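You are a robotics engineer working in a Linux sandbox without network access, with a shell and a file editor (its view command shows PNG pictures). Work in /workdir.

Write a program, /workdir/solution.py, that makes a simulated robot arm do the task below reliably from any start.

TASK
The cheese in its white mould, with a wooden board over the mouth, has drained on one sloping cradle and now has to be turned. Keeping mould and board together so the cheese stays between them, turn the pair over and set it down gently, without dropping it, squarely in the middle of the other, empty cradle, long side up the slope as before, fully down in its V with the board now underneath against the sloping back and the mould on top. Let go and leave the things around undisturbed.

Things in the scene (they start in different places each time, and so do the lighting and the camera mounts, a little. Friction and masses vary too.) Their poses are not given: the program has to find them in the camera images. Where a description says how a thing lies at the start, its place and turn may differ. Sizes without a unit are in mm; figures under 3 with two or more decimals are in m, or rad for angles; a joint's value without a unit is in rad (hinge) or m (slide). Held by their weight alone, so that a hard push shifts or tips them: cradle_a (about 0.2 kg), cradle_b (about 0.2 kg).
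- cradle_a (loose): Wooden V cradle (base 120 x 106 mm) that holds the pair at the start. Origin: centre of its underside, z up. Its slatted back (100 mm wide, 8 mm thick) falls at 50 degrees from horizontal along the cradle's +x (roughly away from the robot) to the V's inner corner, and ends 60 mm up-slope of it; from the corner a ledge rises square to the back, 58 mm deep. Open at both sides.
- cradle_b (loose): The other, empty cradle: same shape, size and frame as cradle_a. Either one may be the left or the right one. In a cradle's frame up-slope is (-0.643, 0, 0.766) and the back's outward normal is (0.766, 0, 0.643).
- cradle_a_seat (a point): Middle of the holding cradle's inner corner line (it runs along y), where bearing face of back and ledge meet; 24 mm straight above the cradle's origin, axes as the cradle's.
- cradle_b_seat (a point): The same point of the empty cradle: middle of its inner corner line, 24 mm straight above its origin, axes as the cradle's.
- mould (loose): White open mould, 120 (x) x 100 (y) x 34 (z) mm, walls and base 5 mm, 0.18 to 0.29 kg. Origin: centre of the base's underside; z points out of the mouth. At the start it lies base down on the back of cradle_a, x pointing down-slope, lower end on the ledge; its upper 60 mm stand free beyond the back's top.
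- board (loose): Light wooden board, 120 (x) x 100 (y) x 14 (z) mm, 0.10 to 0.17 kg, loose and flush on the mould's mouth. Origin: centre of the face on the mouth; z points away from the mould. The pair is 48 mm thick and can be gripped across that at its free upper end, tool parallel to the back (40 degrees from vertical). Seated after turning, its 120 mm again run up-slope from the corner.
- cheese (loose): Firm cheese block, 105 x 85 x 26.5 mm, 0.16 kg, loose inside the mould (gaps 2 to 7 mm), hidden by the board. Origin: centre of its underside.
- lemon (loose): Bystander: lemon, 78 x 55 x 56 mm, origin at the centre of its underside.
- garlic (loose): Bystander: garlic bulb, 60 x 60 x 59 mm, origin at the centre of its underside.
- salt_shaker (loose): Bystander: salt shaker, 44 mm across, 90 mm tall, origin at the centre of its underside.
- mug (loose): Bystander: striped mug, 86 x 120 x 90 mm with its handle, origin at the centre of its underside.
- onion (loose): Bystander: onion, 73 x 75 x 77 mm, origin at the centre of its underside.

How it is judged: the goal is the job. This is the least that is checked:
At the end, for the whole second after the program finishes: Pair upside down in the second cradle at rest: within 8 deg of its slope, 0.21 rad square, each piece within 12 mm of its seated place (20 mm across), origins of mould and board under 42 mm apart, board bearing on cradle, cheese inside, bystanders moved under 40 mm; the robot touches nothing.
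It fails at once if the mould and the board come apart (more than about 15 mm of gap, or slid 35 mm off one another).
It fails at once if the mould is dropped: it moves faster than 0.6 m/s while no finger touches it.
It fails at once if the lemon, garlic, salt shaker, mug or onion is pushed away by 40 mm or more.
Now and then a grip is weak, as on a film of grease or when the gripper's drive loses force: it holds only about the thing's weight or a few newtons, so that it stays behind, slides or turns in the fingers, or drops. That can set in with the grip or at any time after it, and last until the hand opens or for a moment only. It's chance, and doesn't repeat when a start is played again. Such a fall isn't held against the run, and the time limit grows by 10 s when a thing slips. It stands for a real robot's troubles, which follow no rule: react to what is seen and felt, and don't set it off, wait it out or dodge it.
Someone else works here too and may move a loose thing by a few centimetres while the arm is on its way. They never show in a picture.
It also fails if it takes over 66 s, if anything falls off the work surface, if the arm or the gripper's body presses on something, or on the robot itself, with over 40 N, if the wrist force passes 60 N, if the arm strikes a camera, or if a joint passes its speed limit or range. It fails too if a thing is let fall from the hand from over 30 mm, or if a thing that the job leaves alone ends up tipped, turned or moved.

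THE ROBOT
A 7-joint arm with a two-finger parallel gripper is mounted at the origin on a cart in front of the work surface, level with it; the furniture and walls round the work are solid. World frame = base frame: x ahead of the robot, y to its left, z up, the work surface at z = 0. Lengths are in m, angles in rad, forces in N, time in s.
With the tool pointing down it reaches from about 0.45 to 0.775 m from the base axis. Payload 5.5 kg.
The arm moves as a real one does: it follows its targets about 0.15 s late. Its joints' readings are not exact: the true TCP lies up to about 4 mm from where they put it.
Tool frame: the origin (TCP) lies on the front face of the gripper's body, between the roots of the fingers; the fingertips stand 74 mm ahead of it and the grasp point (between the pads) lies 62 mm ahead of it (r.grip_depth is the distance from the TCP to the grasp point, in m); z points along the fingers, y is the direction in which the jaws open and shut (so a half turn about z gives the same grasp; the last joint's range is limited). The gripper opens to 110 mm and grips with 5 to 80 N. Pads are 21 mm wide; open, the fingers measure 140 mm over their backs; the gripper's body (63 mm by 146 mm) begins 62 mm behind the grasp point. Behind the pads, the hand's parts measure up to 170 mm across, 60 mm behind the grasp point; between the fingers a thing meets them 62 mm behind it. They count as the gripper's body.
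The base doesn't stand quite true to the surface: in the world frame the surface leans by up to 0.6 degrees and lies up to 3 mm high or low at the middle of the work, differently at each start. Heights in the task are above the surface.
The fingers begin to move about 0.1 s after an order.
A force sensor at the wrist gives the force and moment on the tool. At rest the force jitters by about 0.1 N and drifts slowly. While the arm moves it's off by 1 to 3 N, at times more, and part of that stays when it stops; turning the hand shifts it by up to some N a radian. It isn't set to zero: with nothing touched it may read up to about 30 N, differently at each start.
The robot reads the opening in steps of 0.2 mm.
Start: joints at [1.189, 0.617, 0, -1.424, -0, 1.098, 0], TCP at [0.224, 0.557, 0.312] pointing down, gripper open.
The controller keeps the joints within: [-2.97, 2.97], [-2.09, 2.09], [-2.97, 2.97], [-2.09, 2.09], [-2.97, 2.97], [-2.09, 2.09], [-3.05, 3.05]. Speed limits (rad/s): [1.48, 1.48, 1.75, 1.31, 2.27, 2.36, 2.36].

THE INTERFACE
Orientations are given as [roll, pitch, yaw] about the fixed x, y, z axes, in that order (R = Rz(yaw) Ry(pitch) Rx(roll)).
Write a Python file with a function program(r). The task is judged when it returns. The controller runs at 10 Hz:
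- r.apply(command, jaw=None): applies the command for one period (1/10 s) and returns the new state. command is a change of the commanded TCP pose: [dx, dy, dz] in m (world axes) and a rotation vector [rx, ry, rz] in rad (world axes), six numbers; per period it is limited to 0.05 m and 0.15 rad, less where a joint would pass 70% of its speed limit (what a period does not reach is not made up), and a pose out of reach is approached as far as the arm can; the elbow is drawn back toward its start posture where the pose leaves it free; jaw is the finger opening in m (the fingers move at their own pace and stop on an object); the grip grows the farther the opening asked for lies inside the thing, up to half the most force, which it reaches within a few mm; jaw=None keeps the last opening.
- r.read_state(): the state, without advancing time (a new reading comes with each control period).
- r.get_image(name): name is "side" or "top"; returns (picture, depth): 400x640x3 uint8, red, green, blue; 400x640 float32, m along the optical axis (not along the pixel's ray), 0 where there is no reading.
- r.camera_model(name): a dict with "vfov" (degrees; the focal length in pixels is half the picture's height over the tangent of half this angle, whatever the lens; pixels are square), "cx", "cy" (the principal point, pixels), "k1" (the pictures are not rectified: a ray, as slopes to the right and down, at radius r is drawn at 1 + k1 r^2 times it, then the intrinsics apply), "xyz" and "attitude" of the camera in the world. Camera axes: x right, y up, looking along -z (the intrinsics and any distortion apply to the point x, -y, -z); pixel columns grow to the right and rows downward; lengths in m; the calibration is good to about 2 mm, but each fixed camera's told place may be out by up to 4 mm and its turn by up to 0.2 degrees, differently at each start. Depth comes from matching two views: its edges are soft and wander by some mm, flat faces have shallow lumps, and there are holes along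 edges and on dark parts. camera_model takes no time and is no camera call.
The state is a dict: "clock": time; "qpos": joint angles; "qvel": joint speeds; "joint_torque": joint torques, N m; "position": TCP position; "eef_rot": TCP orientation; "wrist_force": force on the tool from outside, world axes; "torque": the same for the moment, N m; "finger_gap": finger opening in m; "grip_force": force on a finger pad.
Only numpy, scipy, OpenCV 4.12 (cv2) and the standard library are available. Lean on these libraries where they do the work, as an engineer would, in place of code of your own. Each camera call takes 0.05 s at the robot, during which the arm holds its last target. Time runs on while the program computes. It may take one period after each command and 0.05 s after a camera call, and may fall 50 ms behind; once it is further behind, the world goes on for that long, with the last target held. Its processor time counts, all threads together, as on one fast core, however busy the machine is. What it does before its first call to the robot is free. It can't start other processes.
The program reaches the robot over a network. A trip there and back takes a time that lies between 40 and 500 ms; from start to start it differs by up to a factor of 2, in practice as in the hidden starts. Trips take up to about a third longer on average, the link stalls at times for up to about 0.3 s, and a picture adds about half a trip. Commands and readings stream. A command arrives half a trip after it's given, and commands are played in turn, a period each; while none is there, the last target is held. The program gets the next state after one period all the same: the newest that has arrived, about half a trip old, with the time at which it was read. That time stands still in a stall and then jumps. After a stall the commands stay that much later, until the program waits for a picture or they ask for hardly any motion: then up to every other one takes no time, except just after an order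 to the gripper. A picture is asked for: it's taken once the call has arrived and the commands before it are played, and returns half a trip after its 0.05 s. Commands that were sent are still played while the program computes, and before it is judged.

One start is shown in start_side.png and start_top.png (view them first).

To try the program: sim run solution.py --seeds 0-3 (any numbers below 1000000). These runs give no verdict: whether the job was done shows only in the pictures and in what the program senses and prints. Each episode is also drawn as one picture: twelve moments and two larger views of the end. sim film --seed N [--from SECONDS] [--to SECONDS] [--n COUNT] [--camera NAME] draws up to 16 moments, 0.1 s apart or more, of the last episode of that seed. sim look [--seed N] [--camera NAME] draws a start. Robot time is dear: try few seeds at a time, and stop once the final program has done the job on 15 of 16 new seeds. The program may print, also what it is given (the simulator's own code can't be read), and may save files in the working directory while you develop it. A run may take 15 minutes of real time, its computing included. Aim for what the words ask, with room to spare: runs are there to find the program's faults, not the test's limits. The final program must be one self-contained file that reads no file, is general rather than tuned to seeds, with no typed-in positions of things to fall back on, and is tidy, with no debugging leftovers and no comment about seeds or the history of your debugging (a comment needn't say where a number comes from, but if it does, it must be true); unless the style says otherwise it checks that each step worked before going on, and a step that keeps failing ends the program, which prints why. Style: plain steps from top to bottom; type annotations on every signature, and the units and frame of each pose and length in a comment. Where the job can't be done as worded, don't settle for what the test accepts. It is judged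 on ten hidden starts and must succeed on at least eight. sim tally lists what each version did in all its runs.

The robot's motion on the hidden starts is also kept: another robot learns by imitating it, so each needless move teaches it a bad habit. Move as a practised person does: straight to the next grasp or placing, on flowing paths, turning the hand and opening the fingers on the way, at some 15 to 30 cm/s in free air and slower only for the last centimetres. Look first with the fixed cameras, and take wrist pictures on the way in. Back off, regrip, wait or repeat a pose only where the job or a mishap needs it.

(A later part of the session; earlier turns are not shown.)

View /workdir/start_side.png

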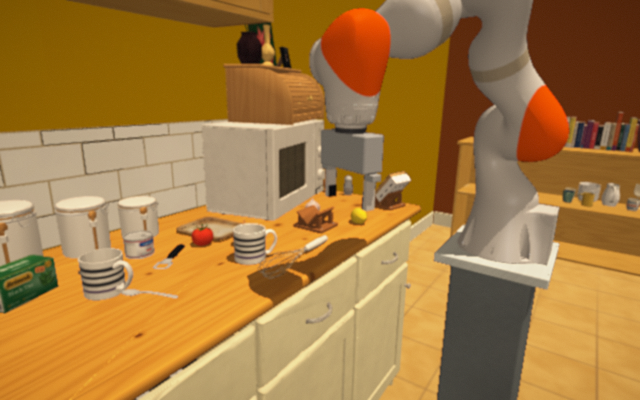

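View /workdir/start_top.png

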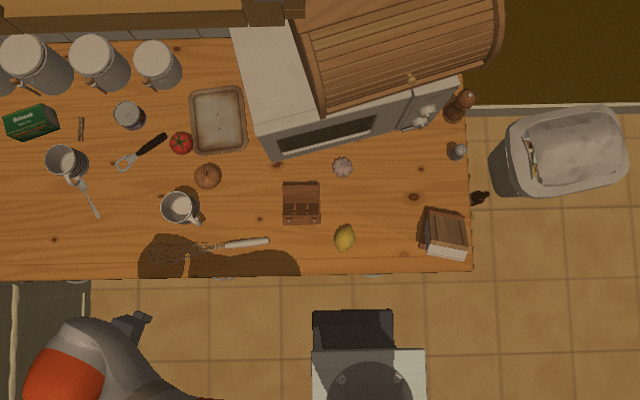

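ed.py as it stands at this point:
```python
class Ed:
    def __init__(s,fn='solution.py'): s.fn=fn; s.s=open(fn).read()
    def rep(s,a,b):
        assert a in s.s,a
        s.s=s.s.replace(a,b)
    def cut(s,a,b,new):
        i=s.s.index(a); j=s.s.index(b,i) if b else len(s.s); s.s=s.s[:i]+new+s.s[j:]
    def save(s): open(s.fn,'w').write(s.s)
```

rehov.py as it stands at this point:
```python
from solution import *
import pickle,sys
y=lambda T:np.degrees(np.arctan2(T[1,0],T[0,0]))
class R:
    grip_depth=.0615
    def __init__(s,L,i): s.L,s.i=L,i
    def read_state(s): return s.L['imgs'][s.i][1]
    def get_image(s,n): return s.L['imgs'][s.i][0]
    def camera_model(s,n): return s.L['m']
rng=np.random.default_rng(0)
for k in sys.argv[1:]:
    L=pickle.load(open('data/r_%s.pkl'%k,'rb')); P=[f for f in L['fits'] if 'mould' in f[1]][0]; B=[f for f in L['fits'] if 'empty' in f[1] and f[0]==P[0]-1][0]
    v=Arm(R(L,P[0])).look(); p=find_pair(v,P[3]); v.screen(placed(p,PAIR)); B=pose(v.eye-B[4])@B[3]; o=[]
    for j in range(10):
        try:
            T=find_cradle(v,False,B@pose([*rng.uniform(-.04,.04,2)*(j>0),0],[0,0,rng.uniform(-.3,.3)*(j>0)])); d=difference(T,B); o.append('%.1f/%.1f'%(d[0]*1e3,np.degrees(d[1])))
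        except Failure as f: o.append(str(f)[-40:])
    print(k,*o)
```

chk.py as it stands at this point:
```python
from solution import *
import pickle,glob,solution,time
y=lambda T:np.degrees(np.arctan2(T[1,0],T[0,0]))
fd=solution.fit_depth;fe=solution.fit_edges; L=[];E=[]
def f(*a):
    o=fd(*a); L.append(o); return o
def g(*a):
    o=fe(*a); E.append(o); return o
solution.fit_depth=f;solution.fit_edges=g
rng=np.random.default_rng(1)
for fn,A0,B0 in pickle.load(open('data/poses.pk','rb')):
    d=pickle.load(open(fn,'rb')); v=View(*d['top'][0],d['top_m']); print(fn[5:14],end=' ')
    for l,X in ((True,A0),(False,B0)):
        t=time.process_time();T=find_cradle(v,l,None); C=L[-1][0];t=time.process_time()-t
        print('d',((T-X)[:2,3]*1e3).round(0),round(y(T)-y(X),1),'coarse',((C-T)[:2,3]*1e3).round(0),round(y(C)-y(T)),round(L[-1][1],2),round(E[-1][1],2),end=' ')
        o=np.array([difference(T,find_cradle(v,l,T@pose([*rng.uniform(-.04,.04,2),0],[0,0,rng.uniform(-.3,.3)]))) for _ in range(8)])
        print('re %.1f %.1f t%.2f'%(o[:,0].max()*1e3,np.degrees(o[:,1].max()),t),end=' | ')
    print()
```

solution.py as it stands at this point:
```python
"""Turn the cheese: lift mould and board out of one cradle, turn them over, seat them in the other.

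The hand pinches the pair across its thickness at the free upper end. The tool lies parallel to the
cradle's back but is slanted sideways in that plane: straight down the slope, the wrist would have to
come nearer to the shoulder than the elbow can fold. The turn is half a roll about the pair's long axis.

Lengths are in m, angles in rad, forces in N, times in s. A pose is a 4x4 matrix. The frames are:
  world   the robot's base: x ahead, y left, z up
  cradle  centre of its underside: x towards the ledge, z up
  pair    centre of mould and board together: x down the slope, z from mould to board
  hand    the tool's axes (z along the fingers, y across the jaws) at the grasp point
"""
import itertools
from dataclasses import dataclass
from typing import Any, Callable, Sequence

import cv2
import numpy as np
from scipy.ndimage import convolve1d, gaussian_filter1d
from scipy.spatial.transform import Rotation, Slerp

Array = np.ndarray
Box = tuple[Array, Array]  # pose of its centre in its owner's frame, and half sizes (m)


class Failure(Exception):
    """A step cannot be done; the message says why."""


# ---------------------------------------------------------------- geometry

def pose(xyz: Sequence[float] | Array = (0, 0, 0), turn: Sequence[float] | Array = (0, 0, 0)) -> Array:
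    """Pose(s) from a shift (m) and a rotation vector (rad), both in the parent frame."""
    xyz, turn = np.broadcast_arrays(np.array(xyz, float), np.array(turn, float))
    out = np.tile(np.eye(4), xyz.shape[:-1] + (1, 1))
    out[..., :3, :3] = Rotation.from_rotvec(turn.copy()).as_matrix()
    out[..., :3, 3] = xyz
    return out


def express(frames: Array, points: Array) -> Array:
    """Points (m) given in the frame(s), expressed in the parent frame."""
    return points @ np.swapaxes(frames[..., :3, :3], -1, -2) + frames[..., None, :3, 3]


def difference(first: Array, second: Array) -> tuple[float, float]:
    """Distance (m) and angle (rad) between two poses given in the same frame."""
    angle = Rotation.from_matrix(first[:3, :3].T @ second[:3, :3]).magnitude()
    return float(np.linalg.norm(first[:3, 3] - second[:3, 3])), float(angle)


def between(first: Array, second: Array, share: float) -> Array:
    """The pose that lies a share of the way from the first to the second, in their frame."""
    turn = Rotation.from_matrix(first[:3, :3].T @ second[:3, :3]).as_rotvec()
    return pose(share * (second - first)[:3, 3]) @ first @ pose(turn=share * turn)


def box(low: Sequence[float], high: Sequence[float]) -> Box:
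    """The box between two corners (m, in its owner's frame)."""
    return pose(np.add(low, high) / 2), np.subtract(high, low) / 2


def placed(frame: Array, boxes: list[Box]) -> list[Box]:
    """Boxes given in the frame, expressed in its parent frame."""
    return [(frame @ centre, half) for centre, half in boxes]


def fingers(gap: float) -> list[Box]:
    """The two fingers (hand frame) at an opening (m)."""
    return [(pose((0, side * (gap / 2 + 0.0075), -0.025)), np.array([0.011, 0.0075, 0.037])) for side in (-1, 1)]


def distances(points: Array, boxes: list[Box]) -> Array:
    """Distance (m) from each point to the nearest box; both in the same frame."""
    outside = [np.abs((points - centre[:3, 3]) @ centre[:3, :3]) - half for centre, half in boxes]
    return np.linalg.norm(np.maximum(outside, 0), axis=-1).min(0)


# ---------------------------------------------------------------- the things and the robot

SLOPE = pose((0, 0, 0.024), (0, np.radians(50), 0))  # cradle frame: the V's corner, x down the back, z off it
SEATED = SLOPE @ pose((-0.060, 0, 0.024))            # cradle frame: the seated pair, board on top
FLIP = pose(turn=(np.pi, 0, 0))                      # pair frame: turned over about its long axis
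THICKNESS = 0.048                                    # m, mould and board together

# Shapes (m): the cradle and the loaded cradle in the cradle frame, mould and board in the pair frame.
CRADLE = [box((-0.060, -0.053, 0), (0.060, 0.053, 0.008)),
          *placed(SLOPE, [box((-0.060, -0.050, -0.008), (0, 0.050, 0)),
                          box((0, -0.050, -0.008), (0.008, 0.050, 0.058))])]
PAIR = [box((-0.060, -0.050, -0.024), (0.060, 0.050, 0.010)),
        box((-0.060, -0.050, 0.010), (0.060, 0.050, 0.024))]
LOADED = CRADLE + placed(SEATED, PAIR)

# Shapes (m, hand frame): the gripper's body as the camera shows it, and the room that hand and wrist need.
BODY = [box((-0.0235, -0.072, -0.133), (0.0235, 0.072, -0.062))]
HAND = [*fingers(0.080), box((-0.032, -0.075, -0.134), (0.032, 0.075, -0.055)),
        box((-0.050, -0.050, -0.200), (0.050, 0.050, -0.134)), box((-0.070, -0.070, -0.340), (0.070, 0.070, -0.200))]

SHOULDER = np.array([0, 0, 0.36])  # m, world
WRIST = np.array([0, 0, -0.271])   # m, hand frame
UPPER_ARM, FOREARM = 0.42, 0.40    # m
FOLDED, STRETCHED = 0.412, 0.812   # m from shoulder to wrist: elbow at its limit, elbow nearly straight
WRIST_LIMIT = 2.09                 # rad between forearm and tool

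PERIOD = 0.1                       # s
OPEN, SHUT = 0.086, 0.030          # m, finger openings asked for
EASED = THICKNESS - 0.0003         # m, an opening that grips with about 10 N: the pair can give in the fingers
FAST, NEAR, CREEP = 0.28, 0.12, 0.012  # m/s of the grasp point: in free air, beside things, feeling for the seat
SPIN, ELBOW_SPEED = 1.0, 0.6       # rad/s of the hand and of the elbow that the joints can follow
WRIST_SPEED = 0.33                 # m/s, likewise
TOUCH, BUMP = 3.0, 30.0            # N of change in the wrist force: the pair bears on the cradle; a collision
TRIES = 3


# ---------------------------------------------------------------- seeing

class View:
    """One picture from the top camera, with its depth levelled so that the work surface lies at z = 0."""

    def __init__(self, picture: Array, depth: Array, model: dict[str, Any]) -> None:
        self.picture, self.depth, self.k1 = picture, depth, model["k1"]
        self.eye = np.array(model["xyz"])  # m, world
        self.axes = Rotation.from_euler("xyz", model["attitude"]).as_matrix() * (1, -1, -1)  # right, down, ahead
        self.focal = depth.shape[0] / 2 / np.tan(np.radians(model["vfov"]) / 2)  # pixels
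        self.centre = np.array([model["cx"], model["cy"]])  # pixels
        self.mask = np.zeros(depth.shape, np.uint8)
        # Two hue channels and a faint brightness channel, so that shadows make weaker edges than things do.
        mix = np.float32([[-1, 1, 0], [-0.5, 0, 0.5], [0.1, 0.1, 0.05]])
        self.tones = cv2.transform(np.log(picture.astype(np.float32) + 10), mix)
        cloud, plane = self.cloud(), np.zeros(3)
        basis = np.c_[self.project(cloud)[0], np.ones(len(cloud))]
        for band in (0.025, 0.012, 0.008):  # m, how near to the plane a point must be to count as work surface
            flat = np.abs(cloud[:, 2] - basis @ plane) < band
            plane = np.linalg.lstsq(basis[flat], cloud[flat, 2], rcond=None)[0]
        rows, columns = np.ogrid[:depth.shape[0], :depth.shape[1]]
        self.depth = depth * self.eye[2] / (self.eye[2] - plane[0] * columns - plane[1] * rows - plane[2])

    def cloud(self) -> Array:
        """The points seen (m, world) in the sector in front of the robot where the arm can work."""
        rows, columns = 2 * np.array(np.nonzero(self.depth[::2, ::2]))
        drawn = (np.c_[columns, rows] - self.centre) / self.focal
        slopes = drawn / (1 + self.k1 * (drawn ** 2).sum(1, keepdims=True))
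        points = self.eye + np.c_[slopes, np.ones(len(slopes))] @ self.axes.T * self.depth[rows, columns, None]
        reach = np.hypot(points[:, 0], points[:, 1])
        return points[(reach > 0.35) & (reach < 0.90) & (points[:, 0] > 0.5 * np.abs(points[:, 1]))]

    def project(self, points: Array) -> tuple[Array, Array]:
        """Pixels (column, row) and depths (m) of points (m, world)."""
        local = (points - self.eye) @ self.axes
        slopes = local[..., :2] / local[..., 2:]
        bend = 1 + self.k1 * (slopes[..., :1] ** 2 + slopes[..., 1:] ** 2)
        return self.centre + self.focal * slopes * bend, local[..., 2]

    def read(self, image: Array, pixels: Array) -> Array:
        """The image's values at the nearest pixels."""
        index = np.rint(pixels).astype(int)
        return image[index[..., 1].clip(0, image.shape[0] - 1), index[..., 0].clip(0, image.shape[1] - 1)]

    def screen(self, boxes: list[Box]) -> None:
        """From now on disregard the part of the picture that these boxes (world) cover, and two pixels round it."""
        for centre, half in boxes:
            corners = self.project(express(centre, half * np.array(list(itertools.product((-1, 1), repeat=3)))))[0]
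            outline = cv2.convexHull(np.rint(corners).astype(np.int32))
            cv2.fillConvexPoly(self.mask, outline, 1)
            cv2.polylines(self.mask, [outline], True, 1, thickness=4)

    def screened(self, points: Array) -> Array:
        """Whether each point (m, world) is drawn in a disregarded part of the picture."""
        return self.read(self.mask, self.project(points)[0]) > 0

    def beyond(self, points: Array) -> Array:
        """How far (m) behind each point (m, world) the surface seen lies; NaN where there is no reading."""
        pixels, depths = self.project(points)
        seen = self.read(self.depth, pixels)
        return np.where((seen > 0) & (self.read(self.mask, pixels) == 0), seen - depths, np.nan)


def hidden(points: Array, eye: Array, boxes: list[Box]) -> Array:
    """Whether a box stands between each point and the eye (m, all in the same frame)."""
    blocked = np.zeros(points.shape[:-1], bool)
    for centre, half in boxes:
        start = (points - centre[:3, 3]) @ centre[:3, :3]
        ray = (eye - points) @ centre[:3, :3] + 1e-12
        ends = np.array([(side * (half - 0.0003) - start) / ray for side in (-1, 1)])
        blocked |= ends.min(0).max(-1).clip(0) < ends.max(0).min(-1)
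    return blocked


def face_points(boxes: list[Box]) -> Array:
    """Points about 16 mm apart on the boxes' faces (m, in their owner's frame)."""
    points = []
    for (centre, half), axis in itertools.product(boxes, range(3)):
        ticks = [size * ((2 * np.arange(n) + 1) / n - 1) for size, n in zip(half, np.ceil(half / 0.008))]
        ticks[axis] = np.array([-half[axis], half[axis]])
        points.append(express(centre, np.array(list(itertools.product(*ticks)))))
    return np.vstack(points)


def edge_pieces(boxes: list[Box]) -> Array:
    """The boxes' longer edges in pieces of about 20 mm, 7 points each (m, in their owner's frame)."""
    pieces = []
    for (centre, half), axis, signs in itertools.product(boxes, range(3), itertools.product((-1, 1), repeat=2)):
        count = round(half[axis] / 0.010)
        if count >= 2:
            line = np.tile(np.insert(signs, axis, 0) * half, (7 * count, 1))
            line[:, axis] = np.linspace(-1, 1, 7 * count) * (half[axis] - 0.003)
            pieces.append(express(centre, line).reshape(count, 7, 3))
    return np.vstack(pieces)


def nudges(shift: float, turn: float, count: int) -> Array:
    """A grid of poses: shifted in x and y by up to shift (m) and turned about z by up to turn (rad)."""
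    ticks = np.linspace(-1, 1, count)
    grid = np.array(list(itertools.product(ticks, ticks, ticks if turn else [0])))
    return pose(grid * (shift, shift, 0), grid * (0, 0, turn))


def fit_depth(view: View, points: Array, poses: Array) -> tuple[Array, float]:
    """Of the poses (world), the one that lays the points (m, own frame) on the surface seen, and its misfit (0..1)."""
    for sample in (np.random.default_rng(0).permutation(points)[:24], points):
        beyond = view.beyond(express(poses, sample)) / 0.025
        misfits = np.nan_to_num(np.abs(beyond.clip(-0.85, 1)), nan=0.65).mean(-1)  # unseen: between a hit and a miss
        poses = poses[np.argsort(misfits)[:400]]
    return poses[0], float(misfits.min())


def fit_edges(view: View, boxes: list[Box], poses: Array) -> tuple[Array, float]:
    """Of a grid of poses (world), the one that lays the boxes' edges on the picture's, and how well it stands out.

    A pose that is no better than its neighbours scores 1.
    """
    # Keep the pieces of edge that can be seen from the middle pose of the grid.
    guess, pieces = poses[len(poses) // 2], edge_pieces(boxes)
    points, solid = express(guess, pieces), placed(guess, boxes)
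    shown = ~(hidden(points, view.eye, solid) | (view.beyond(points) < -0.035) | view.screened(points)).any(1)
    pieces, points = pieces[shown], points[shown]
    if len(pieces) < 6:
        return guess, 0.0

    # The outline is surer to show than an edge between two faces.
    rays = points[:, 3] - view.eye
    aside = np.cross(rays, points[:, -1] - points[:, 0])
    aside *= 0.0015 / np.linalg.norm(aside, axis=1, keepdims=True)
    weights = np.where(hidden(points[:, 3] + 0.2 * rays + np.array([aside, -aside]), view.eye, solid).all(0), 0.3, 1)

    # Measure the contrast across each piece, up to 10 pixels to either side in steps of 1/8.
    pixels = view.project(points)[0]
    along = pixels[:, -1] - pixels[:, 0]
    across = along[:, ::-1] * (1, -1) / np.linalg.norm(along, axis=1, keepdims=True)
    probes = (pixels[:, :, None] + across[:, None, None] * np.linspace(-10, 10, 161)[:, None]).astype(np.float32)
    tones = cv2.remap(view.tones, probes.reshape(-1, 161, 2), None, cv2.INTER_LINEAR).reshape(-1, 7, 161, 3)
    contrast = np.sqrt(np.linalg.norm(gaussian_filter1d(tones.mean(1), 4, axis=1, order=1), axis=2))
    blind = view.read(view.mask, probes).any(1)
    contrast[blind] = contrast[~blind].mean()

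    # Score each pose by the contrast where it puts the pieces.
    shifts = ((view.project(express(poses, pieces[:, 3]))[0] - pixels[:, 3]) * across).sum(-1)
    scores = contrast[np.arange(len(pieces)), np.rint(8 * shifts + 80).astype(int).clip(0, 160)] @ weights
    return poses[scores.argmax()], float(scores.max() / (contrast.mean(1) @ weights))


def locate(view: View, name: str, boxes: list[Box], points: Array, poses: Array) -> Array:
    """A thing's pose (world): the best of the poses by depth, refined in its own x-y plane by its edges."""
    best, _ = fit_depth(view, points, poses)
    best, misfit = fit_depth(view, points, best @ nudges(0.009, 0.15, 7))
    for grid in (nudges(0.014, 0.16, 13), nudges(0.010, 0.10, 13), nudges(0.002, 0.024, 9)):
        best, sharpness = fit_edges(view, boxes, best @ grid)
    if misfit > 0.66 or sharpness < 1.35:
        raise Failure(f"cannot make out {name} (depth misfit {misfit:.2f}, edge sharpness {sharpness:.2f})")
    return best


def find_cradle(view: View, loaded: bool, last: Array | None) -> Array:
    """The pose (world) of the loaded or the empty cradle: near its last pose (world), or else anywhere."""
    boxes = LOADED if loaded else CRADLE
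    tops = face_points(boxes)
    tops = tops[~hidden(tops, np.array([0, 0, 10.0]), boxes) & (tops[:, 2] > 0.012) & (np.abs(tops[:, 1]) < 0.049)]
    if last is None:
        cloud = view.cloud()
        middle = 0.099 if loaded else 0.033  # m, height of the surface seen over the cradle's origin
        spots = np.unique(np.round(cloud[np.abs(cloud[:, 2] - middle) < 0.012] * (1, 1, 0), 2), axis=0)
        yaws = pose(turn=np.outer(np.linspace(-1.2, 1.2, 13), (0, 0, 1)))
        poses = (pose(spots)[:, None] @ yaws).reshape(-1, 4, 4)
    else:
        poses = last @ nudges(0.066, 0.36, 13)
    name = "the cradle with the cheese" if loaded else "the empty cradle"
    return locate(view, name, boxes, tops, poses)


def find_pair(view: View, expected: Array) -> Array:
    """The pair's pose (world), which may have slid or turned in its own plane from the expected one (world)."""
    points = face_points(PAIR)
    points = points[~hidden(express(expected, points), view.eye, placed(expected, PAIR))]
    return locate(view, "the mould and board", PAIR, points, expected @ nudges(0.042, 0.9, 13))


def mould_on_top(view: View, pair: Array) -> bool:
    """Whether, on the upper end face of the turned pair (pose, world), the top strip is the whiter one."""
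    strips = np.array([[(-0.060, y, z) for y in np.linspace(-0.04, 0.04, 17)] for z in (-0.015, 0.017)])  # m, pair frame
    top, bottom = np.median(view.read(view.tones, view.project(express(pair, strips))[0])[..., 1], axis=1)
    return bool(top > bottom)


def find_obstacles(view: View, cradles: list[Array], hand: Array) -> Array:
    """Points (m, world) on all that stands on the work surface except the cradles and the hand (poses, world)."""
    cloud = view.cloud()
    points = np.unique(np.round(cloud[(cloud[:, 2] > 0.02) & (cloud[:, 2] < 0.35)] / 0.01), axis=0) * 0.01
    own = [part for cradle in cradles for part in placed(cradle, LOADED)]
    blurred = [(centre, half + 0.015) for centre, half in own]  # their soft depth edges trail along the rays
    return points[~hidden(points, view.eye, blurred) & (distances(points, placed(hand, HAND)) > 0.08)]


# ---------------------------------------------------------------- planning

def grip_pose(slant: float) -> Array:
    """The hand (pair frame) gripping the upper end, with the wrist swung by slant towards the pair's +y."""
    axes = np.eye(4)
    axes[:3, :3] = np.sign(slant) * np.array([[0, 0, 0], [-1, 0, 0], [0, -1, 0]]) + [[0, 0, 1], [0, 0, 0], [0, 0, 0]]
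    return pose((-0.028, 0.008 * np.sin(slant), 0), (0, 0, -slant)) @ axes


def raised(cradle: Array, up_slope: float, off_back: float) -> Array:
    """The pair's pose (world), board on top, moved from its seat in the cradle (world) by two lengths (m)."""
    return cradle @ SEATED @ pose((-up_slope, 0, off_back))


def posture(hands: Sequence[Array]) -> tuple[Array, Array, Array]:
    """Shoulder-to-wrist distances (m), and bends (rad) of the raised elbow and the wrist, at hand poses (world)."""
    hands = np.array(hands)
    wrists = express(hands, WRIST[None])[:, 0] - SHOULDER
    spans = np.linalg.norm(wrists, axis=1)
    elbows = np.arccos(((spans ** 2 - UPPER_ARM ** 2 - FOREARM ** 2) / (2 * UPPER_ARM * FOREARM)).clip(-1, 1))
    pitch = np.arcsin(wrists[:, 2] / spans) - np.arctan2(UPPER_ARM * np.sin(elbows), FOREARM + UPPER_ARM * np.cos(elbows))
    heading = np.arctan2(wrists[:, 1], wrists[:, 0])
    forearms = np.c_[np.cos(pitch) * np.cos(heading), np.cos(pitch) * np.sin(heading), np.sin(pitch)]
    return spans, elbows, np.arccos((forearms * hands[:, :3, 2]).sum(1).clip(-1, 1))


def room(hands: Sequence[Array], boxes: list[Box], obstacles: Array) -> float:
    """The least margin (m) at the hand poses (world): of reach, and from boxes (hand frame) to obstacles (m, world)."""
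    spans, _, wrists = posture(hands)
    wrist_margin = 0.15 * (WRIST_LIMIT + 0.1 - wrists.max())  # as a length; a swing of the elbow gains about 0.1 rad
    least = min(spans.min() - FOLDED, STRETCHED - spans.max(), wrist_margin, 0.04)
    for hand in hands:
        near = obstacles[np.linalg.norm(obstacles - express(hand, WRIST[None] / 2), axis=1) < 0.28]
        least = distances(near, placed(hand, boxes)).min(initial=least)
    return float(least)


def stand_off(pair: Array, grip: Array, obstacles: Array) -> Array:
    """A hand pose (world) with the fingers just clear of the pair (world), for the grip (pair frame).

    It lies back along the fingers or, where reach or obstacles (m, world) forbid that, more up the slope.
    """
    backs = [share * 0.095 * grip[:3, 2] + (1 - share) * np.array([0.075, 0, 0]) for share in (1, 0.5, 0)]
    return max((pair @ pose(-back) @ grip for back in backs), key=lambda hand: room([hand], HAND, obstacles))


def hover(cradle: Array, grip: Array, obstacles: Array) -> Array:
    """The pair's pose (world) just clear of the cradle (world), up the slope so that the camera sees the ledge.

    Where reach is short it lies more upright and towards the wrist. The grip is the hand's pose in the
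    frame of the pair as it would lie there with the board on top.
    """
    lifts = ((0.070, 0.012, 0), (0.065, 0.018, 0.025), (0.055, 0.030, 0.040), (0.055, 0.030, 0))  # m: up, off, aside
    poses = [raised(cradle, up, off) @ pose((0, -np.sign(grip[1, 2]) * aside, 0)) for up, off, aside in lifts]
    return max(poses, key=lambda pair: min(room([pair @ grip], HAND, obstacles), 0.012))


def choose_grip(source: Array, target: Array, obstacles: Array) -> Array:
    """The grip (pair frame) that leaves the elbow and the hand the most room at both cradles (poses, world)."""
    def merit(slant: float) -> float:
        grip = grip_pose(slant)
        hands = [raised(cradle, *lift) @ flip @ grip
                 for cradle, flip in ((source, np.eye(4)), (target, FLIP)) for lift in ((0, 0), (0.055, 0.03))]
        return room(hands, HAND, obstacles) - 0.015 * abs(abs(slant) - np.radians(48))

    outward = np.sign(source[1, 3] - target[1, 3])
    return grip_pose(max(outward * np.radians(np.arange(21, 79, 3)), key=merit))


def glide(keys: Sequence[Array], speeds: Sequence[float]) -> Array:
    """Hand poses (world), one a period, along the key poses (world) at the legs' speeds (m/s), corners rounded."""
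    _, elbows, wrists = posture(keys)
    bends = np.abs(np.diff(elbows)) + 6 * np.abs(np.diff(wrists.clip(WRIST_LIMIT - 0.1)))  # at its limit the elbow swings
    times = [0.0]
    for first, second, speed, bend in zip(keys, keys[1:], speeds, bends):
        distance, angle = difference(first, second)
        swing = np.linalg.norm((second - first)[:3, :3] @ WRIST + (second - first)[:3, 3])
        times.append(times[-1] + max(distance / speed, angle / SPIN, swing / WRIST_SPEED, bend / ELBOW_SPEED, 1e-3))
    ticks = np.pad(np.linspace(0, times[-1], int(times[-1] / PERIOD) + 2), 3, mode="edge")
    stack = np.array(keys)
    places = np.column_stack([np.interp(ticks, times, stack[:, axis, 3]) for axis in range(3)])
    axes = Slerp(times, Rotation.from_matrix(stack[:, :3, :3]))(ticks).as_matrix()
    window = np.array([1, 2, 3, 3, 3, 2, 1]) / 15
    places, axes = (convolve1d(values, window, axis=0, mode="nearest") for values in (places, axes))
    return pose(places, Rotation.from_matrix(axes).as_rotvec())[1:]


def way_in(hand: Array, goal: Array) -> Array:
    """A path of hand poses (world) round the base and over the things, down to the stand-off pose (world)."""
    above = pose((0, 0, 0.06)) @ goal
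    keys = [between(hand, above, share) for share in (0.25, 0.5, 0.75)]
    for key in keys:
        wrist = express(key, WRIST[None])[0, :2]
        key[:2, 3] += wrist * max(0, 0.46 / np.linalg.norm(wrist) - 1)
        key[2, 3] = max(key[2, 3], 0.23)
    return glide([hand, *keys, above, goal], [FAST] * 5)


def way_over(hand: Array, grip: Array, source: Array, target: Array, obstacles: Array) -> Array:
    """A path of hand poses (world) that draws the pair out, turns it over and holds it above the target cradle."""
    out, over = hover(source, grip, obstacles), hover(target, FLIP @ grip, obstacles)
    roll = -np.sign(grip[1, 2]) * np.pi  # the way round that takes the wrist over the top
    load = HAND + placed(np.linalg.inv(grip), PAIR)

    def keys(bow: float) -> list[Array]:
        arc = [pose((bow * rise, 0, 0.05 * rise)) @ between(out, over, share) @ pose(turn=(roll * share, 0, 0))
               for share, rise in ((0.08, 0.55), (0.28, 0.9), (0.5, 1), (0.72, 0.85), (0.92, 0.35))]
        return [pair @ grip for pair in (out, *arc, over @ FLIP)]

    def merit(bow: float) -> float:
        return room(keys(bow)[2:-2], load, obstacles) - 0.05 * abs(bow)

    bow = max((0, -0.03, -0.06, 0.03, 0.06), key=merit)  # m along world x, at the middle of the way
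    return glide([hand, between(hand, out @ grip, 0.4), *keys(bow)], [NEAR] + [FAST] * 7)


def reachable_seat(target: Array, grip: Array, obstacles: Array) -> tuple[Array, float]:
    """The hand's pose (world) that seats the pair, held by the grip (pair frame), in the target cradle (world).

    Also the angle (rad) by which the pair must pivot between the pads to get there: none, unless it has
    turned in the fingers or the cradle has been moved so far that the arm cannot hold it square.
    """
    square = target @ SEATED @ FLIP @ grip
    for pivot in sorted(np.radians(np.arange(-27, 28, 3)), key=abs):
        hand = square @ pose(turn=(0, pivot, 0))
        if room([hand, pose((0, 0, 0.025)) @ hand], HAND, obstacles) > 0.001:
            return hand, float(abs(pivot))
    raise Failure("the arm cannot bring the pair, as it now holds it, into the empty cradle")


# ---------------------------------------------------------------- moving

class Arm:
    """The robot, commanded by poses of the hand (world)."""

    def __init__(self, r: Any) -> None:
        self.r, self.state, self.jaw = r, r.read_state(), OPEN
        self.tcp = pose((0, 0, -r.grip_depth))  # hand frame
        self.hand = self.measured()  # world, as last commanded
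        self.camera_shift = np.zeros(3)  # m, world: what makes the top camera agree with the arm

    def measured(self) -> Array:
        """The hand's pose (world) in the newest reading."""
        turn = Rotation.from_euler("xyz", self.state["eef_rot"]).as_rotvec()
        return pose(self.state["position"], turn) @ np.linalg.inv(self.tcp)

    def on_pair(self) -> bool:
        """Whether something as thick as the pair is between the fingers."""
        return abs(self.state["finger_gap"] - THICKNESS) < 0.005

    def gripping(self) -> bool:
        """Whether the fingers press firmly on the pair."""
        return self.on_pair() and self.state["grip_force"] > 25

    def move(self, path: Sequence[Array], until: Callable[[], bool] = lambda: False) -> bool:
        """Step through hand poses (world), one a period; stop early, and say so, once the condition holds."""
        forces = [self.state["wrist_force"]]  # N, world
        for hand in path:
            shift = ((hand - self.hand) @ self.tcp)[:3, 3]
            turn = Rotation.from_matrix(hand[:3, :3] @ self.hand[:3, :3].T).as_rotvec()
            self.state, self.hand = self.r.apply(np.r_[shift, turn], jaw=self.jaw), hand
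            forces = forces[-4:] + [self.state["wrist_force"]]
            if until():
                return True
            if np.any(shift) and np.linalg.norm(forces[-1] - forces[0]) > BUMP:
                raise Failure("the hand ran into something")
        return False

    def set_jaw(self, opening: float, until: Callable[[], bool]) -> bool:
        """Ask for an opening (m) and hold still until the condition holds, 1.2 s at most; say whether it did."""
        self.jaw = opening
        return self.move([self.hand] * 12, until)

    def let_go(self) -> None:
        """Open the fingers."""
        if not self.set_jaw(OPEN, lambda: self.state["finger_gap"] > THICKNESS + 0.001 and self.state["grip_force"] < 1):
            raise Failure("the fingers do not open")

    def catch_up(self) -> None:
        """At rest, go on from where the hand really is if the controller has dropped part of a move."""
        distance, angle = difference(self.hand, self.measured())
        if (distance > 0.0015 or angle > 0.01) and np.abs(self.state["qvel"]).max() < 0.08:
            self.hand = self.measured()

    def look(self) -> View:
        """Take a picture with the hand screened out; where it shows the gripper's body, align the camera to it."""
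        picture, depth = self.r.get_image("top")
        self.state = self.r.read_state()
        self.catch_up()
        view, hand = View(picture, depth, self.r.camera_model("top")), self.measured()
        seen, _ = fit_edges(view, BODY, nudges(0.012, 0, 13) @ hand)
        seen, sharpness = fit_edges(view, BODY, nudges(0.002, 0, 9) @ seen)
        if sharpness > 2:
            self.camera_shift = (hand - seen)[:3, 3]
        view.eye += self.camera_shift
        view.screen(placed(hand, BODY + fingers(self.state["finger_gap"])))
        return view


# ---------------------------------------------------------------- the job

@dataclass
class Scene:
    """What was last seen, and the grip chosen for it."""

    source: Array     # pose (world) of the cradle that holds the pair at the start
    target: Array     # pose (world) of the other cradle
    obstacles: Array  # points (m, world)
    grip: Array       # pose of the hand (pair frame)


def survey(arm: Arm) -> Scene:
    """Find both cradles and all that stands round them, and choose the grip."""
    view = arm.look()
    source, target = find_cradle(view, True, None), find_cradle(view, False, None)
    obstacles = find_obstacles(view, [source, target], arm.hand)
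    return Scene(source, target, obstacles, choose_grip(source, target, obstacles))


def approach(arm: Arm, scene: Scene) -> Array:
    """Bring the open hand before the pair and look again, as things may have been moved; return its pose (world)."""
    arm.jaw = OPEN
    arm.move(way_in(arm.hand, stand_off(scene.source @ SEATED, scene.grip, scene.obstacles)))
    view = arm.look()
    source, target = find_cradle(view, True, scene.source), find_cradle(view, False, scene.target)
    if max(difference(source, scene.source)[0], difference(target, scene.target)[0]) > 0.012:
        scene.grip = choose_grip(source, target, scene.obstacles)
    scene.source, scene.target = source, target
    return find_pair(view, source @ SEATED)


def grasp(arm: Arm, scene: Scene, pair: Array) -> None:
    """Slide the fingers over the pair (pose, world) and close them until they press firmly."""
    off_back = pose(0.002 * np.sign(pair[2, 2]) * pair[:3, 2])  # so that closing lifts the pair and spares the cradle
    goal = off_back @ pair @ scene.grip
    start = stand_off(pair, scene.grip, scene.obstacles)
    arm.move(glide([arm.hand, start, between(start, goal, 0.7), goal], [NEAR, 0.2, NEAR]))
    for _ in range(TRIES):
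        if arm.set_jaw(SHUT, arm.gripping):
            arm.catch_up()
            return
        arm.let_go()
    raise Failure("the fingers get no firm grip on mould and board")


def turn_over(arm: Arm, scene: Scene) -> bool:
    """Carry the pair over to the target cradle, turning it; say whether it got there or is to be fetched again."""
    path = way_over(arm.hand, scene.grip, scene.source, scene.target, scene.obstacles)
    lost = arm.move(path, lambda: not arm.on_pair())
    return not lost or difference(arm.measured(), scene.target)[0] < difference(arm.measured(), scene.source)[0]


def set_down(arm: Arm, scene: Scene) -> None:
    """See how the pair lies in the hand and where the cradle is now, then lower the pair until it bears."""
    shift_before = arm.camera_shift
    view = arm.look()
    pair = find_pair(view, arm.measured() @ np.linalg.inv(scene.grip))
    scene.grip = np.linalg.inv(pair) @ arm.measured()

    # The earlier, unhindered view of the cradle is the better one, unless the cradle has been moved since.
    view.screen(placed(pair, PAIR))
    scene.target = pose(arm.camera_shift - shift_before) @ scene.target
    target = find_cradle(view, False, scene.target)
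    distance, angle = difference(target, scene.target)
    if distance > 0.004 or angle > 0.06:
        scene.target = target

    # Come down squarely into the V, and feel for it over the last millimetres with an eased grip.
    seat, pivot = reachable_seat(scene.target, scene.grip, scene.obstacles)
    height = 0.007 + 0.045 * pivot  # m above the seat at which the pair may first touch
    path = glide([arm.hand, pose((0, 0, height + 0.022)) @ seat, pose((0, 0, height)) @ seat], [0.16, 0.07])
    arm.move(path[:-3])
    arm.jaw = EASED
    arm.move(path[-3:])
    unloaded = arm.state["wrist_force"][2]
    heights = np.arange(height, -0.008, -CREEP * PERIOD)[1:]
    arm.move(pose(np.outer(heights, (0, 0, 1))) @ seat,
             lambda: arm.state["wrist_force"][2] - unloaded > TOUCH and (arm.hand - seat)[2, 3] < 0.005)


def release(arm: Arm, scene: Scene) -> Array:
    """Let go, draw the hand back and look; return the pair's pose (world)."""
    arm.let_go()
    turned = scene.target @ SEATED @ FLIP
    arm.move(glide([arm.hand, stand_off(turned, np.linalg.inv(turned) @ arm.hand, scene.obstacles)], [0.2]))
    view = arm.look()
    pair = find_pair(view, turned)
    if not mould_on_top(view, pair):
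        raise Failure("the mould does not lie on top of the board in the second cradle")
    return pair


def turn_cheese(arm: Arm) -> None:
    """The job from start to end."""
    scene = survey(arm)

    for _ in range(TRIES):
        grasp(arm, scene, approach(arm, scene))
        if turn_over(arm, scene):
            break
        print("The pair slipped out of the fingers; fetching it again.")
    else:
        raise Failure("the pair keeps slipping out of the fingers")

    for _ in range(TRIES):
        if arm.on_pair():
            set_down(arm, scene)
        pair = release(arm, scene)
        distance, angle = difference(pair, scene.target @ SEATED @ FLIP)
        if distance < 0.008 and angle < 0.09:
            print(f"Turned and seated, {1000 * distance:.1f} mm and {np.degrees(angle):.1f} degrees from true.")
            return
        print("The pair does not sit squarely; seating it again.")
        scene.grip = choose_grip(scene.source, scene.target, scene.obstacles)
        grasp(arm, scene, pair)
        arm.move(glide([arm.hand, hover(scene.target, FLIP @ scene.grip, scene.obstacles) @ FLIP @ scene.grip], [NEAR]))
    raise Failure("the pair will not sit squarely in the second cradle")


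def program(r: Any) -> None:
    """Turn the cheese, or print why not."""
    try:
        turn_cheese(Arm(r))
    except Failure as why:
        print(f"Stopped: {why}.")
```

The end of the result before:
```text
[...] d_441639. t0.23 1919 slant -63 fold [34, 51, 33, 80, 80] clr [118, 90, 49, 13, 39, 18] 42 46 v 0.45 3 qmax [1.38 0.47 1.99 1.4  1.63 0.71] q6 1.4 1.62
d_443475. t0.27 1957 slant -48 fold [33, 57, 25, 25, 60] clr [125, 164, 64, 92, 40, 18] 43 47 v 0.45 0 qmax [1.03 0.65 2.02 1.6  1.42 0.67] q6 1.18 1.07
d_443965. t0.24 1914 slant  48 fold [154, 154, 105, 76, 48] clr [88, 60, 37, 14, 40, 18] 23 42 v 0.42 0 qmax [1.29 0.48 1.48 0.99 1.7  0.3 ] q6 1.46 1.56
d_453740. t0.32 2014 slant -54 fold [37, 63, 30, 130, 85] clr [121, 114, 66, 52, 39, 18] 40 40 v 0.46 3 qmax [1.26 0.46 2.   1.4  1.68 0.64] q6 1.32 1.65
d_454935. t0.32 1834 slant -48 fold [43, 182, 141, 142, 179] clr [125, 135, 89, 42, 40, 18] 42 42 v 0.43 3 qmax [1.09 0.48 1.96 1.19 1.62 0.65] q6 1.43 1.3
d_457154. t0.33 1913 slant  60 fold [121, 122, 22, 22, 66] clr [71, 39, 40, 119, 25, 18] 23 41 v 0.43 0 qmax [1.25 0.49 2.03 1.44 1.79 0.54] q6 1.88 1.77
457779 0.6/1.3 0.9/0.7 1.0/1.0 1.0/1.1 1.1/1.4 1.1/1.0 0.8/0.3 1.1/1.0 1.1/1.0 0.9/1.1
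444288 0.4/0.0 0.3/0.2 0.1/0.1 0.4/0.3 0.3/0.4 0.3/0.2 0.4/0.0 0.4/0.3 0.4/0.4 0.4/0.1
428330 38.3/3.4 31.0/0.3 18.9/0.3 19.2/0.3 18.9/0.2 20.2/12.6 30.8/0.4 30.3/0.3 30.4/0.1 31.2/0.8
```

```bash
cd /workdir; python3 - <<'E'
from ed import Ed
e=Ed()
e.rep(" | view.screened(points)).any(1)",").any(1)")
e.cut("    blind = view.read","def locate","""    clear = ~view.read(view.mask, probes).any(1)
    if not clear.any():
        return guess, 0.0
    contrast = np.where(clear, contrast / contrast[clear].mean(), 1)

    # Score each pose by the contrast where it puts the pieces.
    shifts = ((view.project(express(poses, pieces[:, 3]))[0] - pixels[:, 3]) * across).sum(-1)
    rows, columns = np.arange(len(pieces)), np.rint(8 * shifts + 80).astype(int).clip(0, 160)
    best = (contrast[rows, columns] @ weights).argmax()
    weights = weights * clear[rows, columns[best]]
    return poses[best], float(contrast[rows, columns[best]] @ weights / max(weights.sum(), 6))


""")
e.rep("if len(pieces) < 6:","if not shown.any():")
e.cut("def set_down(","    # Come down",'''def look_before_placing(arm: Arm, scene: Scene) -> bool:
    """See how the pair lies in the hand and where the target cradle is now; say whether the view sufficed."""
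    shift_before = arm.camera_shift
    view = arm.look()
    pair = find_pair(view, arm.measured() @ np.linalg.inv(scene.grip))
    scene.grip = np.linalg.inv(pair) @ arm.measured()
    scene.target = pose(arm.camera_shift - shift_before) @ scene.target
    view.screen(placed(pair, PAIR))
    try:
        target = find_cradle(view, False, scene.target)
    except Failure:
        return False
    distance, angle = difference(target, scene.target)
    if distance < 0.004 and angle < 0.06:
        return True  # it has not been moved, and the earlier, unhindered view is the better one
    scene.target = target
    return bool(view.screened(express(target, face_points(CRADLE[2:]))).mean() < 0.5)


def set_down(arm: Arm, scene: Scene) -> None:
    """Lower the pair into the target cradle until it bears."""
    if not look_before_placing(arm, scene):
        print("The empty cradle is hidden; drawing back to see it.")
        backs = [pose((0, 0, 0.02)) @ arm.hand @ pose((x, 0, -0.08)) for x in (0, -0.04, 0.04)]
        arm.move(glide([arm.hand, max(backs, key=lambda hand: room([hand], HAND, scene.obstacles))], [FAST]))
        if not look_before_placing(arm, scene):
            raise Failure("cannot make out the empty cradle under the pair")
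        arm.move(glide([arm.hand, hover(scene.target, FLIP @ scene.grip, scene.obstacles) @ FLIP @ scene.grip], [FAST]))

''')
e.save()
E
export OMP_NUM_THREADS=1 OPENBLAS_NUM_THREADS=1; python3 rehov.py 457779 444288 428330; python3 chk.py | awk '{print}' | grep -o '[0-9.]* [0-9.]* re [0-9. ]*' | sort -k2 -n | sed -n '1,4p;$p'
cat solution.py wrap.txt > dev.py; sim run dev.py --seeds 1-4
```

```text
457779 0.7/1.6 1.0/1.3 1.0/0.8 1.0/1.2 1.1/1.4 1.1/1.0 0.7/1.7 1.1/1.0 1.1/1.0 1.0/1.1
444288 0.4/0.0 0.3/0.2 0.1/0.1 0.4/0.3 0.3/0.4 0.3/0.2 0.4/0.0 0.4/0.3 0.4/0.4 0.4/0.1
428330 18.9/1.0 19.0/0.6 18.9/0.3 19.2/0.3 18.9/0.2 (depth misfit 0.63, edge sharpness 0.46) 18.6/0.3 19.1/0.3 19.1/0.2 18.9/0.5
0.29 1.62 re 0.5 0.6 
0.29 1.71 re 0.6 0.3 
0.32 1.79 re 0.6 0.8 
0.33 1.8 re 0.4 0.3 
0.27 2.49 re 0.5 0.4 
seed 1: ran (17.4 s, 0.58 s of it while the program computed)
  peaks (forces smoothed over 0.04 s; joint_speed as a share of its limit): {'wrist_N': 41.28, 'joint_speed': 0.48}
  printed:
    id 457779
    t0.4 cradle with th [ 523.4 -193.6    0. ] yaw -7.0 d0.25 e1.83 cam [ 3.5 -4. ] 2.59
    t0.4 empty cradle [552.5 205.6   0. ] yaw -4.2 d0.30 e1.94 cam [ 3.5 -4. ] 2.59
    t5.3 cradle with th [ 522.9 -194.1    0. ] yaw -6.9 d0.27 e1.84 cam [ 3.  -4.5] 3.01
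    t5.4 empty cradle [551.7 205.    0. ] yaw -4.0 d0.34 e1.92 cam [ 3.  -4.5] 3.01
    t5.4 mould and boar [ 503.  -191.    85.3] yaw -7.0 d0.26 e2.21 cam [ 3.  -4.5] 3.01
    t11.9 mould and boar [494.7 212.2 148. ] yaw -3.9 d0.50 e3.96 cam [ 3. -3.] 3.06
    t12.0 empty cradle [552.3 206.1   0. ] yaw -2.8 d0.48 e2.21 cam [ 3. -3.] 3.06
    t16.0 mould and boar [531.7 210.8  85.5] yaw -4.0 d0.28 e3.46 cam [ 3. -2.] 2.84
    Turned and seated, 2.9 mm and 0.0 degrees from true.
seed 2: ran (11.66 s, 0.34 s of it while the program computed)
  peaks (forces smoothed over 0.04 s; joint_speed as a share of its limit): {'wrist_N': 38.13, 'joint_speed': 0.58}
  printed:
    id 428330
    t0.4 cradle with th [582.2 127.9   0. ] yaw -40.8 d0.25 e2.14 cam [-1.5 -2.5] 2.51
    t0.5 empty cradle [487.2 -50.8   0. ] yaw -17.9 d0.36 e1.85 cam [-1.5 -2.5] 2.51
    t6.7 cradle with th [579. 130.   0.] yaw -40.6 d0.35 e1.97 cam [-4.  -1.5] 2.94
    t6.7 empty cradle [484.8 -49.7   0. ] yaw -17.7 d0.31 e1.89 cam [-4.  -1.5] 2.94
    t6.8 mould and boar [563.3 143.1  85.6] yaw -41.3 d0.41 e2.32 cam [-4.  -1.5] 2.94
    Stopped: the hand ran into something.
seed 3: ran (17.65 s, 0.54 s of it while the program computed)
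  peaks (forces smoothed over 0.04 s; joint_speed as a share of its limit): {'wrist_N': 55.05, 'joint_speed': 0.45}; upsets: ['cradle_b was moved 25 mm at 2.9 s']
  printed:
    id 432336
    t0.4 cradle with th [471.7 -55.7   0. ] yaw 5.4 d0.21 e2.20 cam [1.5 2.5] 2.92
    t0.5 empty cradle [561.9 106.9   0. ] yaw -13.8 d0.31 e2.12 cam [1.5 2.5] 2.92
    t5.1 cradle with th [470.2 -53.8   0. ] yaw 5.3 d0.26 e2.22 cam [-0.5  4.5] 3.09
    t5.2 empty cradle [546.6 130.5   0. ] yaw -13.0 d0.30 e2.14 cam [-0.5  4.5] 3.09
    t5.2 mould and boar [449.5 -55.5  86.1] yaw 5.4 d0.31 e2.50 cam [-0.5  4.5] 3.09
    t11.6 mould and boar [494.9 144.7 143.4] yaw -13.2 d0.41 e3.80 cam [1.  2.5] 2.81
    t11.7 empty cradle [549.6 128.5   0. ] yaw -14.1 d0.48 e2.54 cam [1.  2.5] 2.81
    t16.2 mould and boar [529.5 135.3  84.7] yaw -12.9 d0.29 e3.55 cam [1.5 4.5] 2.95
    Turned and seated, 2.6 mm and 0.2 degrees from true.
seed 4: ran (16.8 s, 0.58 s of it while the program computed)
  peaks (forces smoothed over 0.04 s; joint_speed as a share of its limit): {'wrist_N': 58.23, 'joint_speed': 0.43}
  printed:
    id 456214
    t0.5 cradle with th [587.  197.7   0. ] yaw 2.1 d0.27 e2.37 cam [ 3. -1.] 2.52
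    t0.6 empty cradle [ 577.6 -146.7    0. ] yaw -13.5 d0.29 e2.39 cam [ 3. -1.] 2.52
    t3.6 cradle with th [589.5 195.6   0. ] yaw 2.1 d0.27 e2.39 cam [ 5.5 -3. ] 2.82
    t3.6 empty cradle [ 579.6 -148.9    0. ] yaw -13.1 d0.30 e2.38 cam [ 5.5 -3. ] 2.82
    t3.7 mould and boar [569.4 193.7  85.4] yaw 0.9 d0.33 e2.59 cam [ 5.5 -3. ] 2.82
    t11.0 mould and boar [ 520.3 -136.7  151.8] yaw -14.2 d0.44 e2.43 cam [ 4. -4.] 2.71
    t11.1 empty cradle [ 579.  -150.4    0. ] yaw -13.4 d0.47 e2.47 cam [ 4. -4.] 2.71
    t15.3 mould and boar [ 558.2 -149.7   84.5] yaw -13.7 d0.32 e2.45 cam [ 3. -6.] 2.85
    Turned and seated, 4.6 mm and 0.8 degrees from true.
seed 1 drawn, picture: /workdir/pics/film_34_1.png
seed 2 drawn, picture: /workdir/pics/film_34_2.png
seed 3 drawn, picture: /workdir/pics/film_34_3.png
seed 4 drawn, picture: /workdir/pics/film_34_4.png
4 run
```

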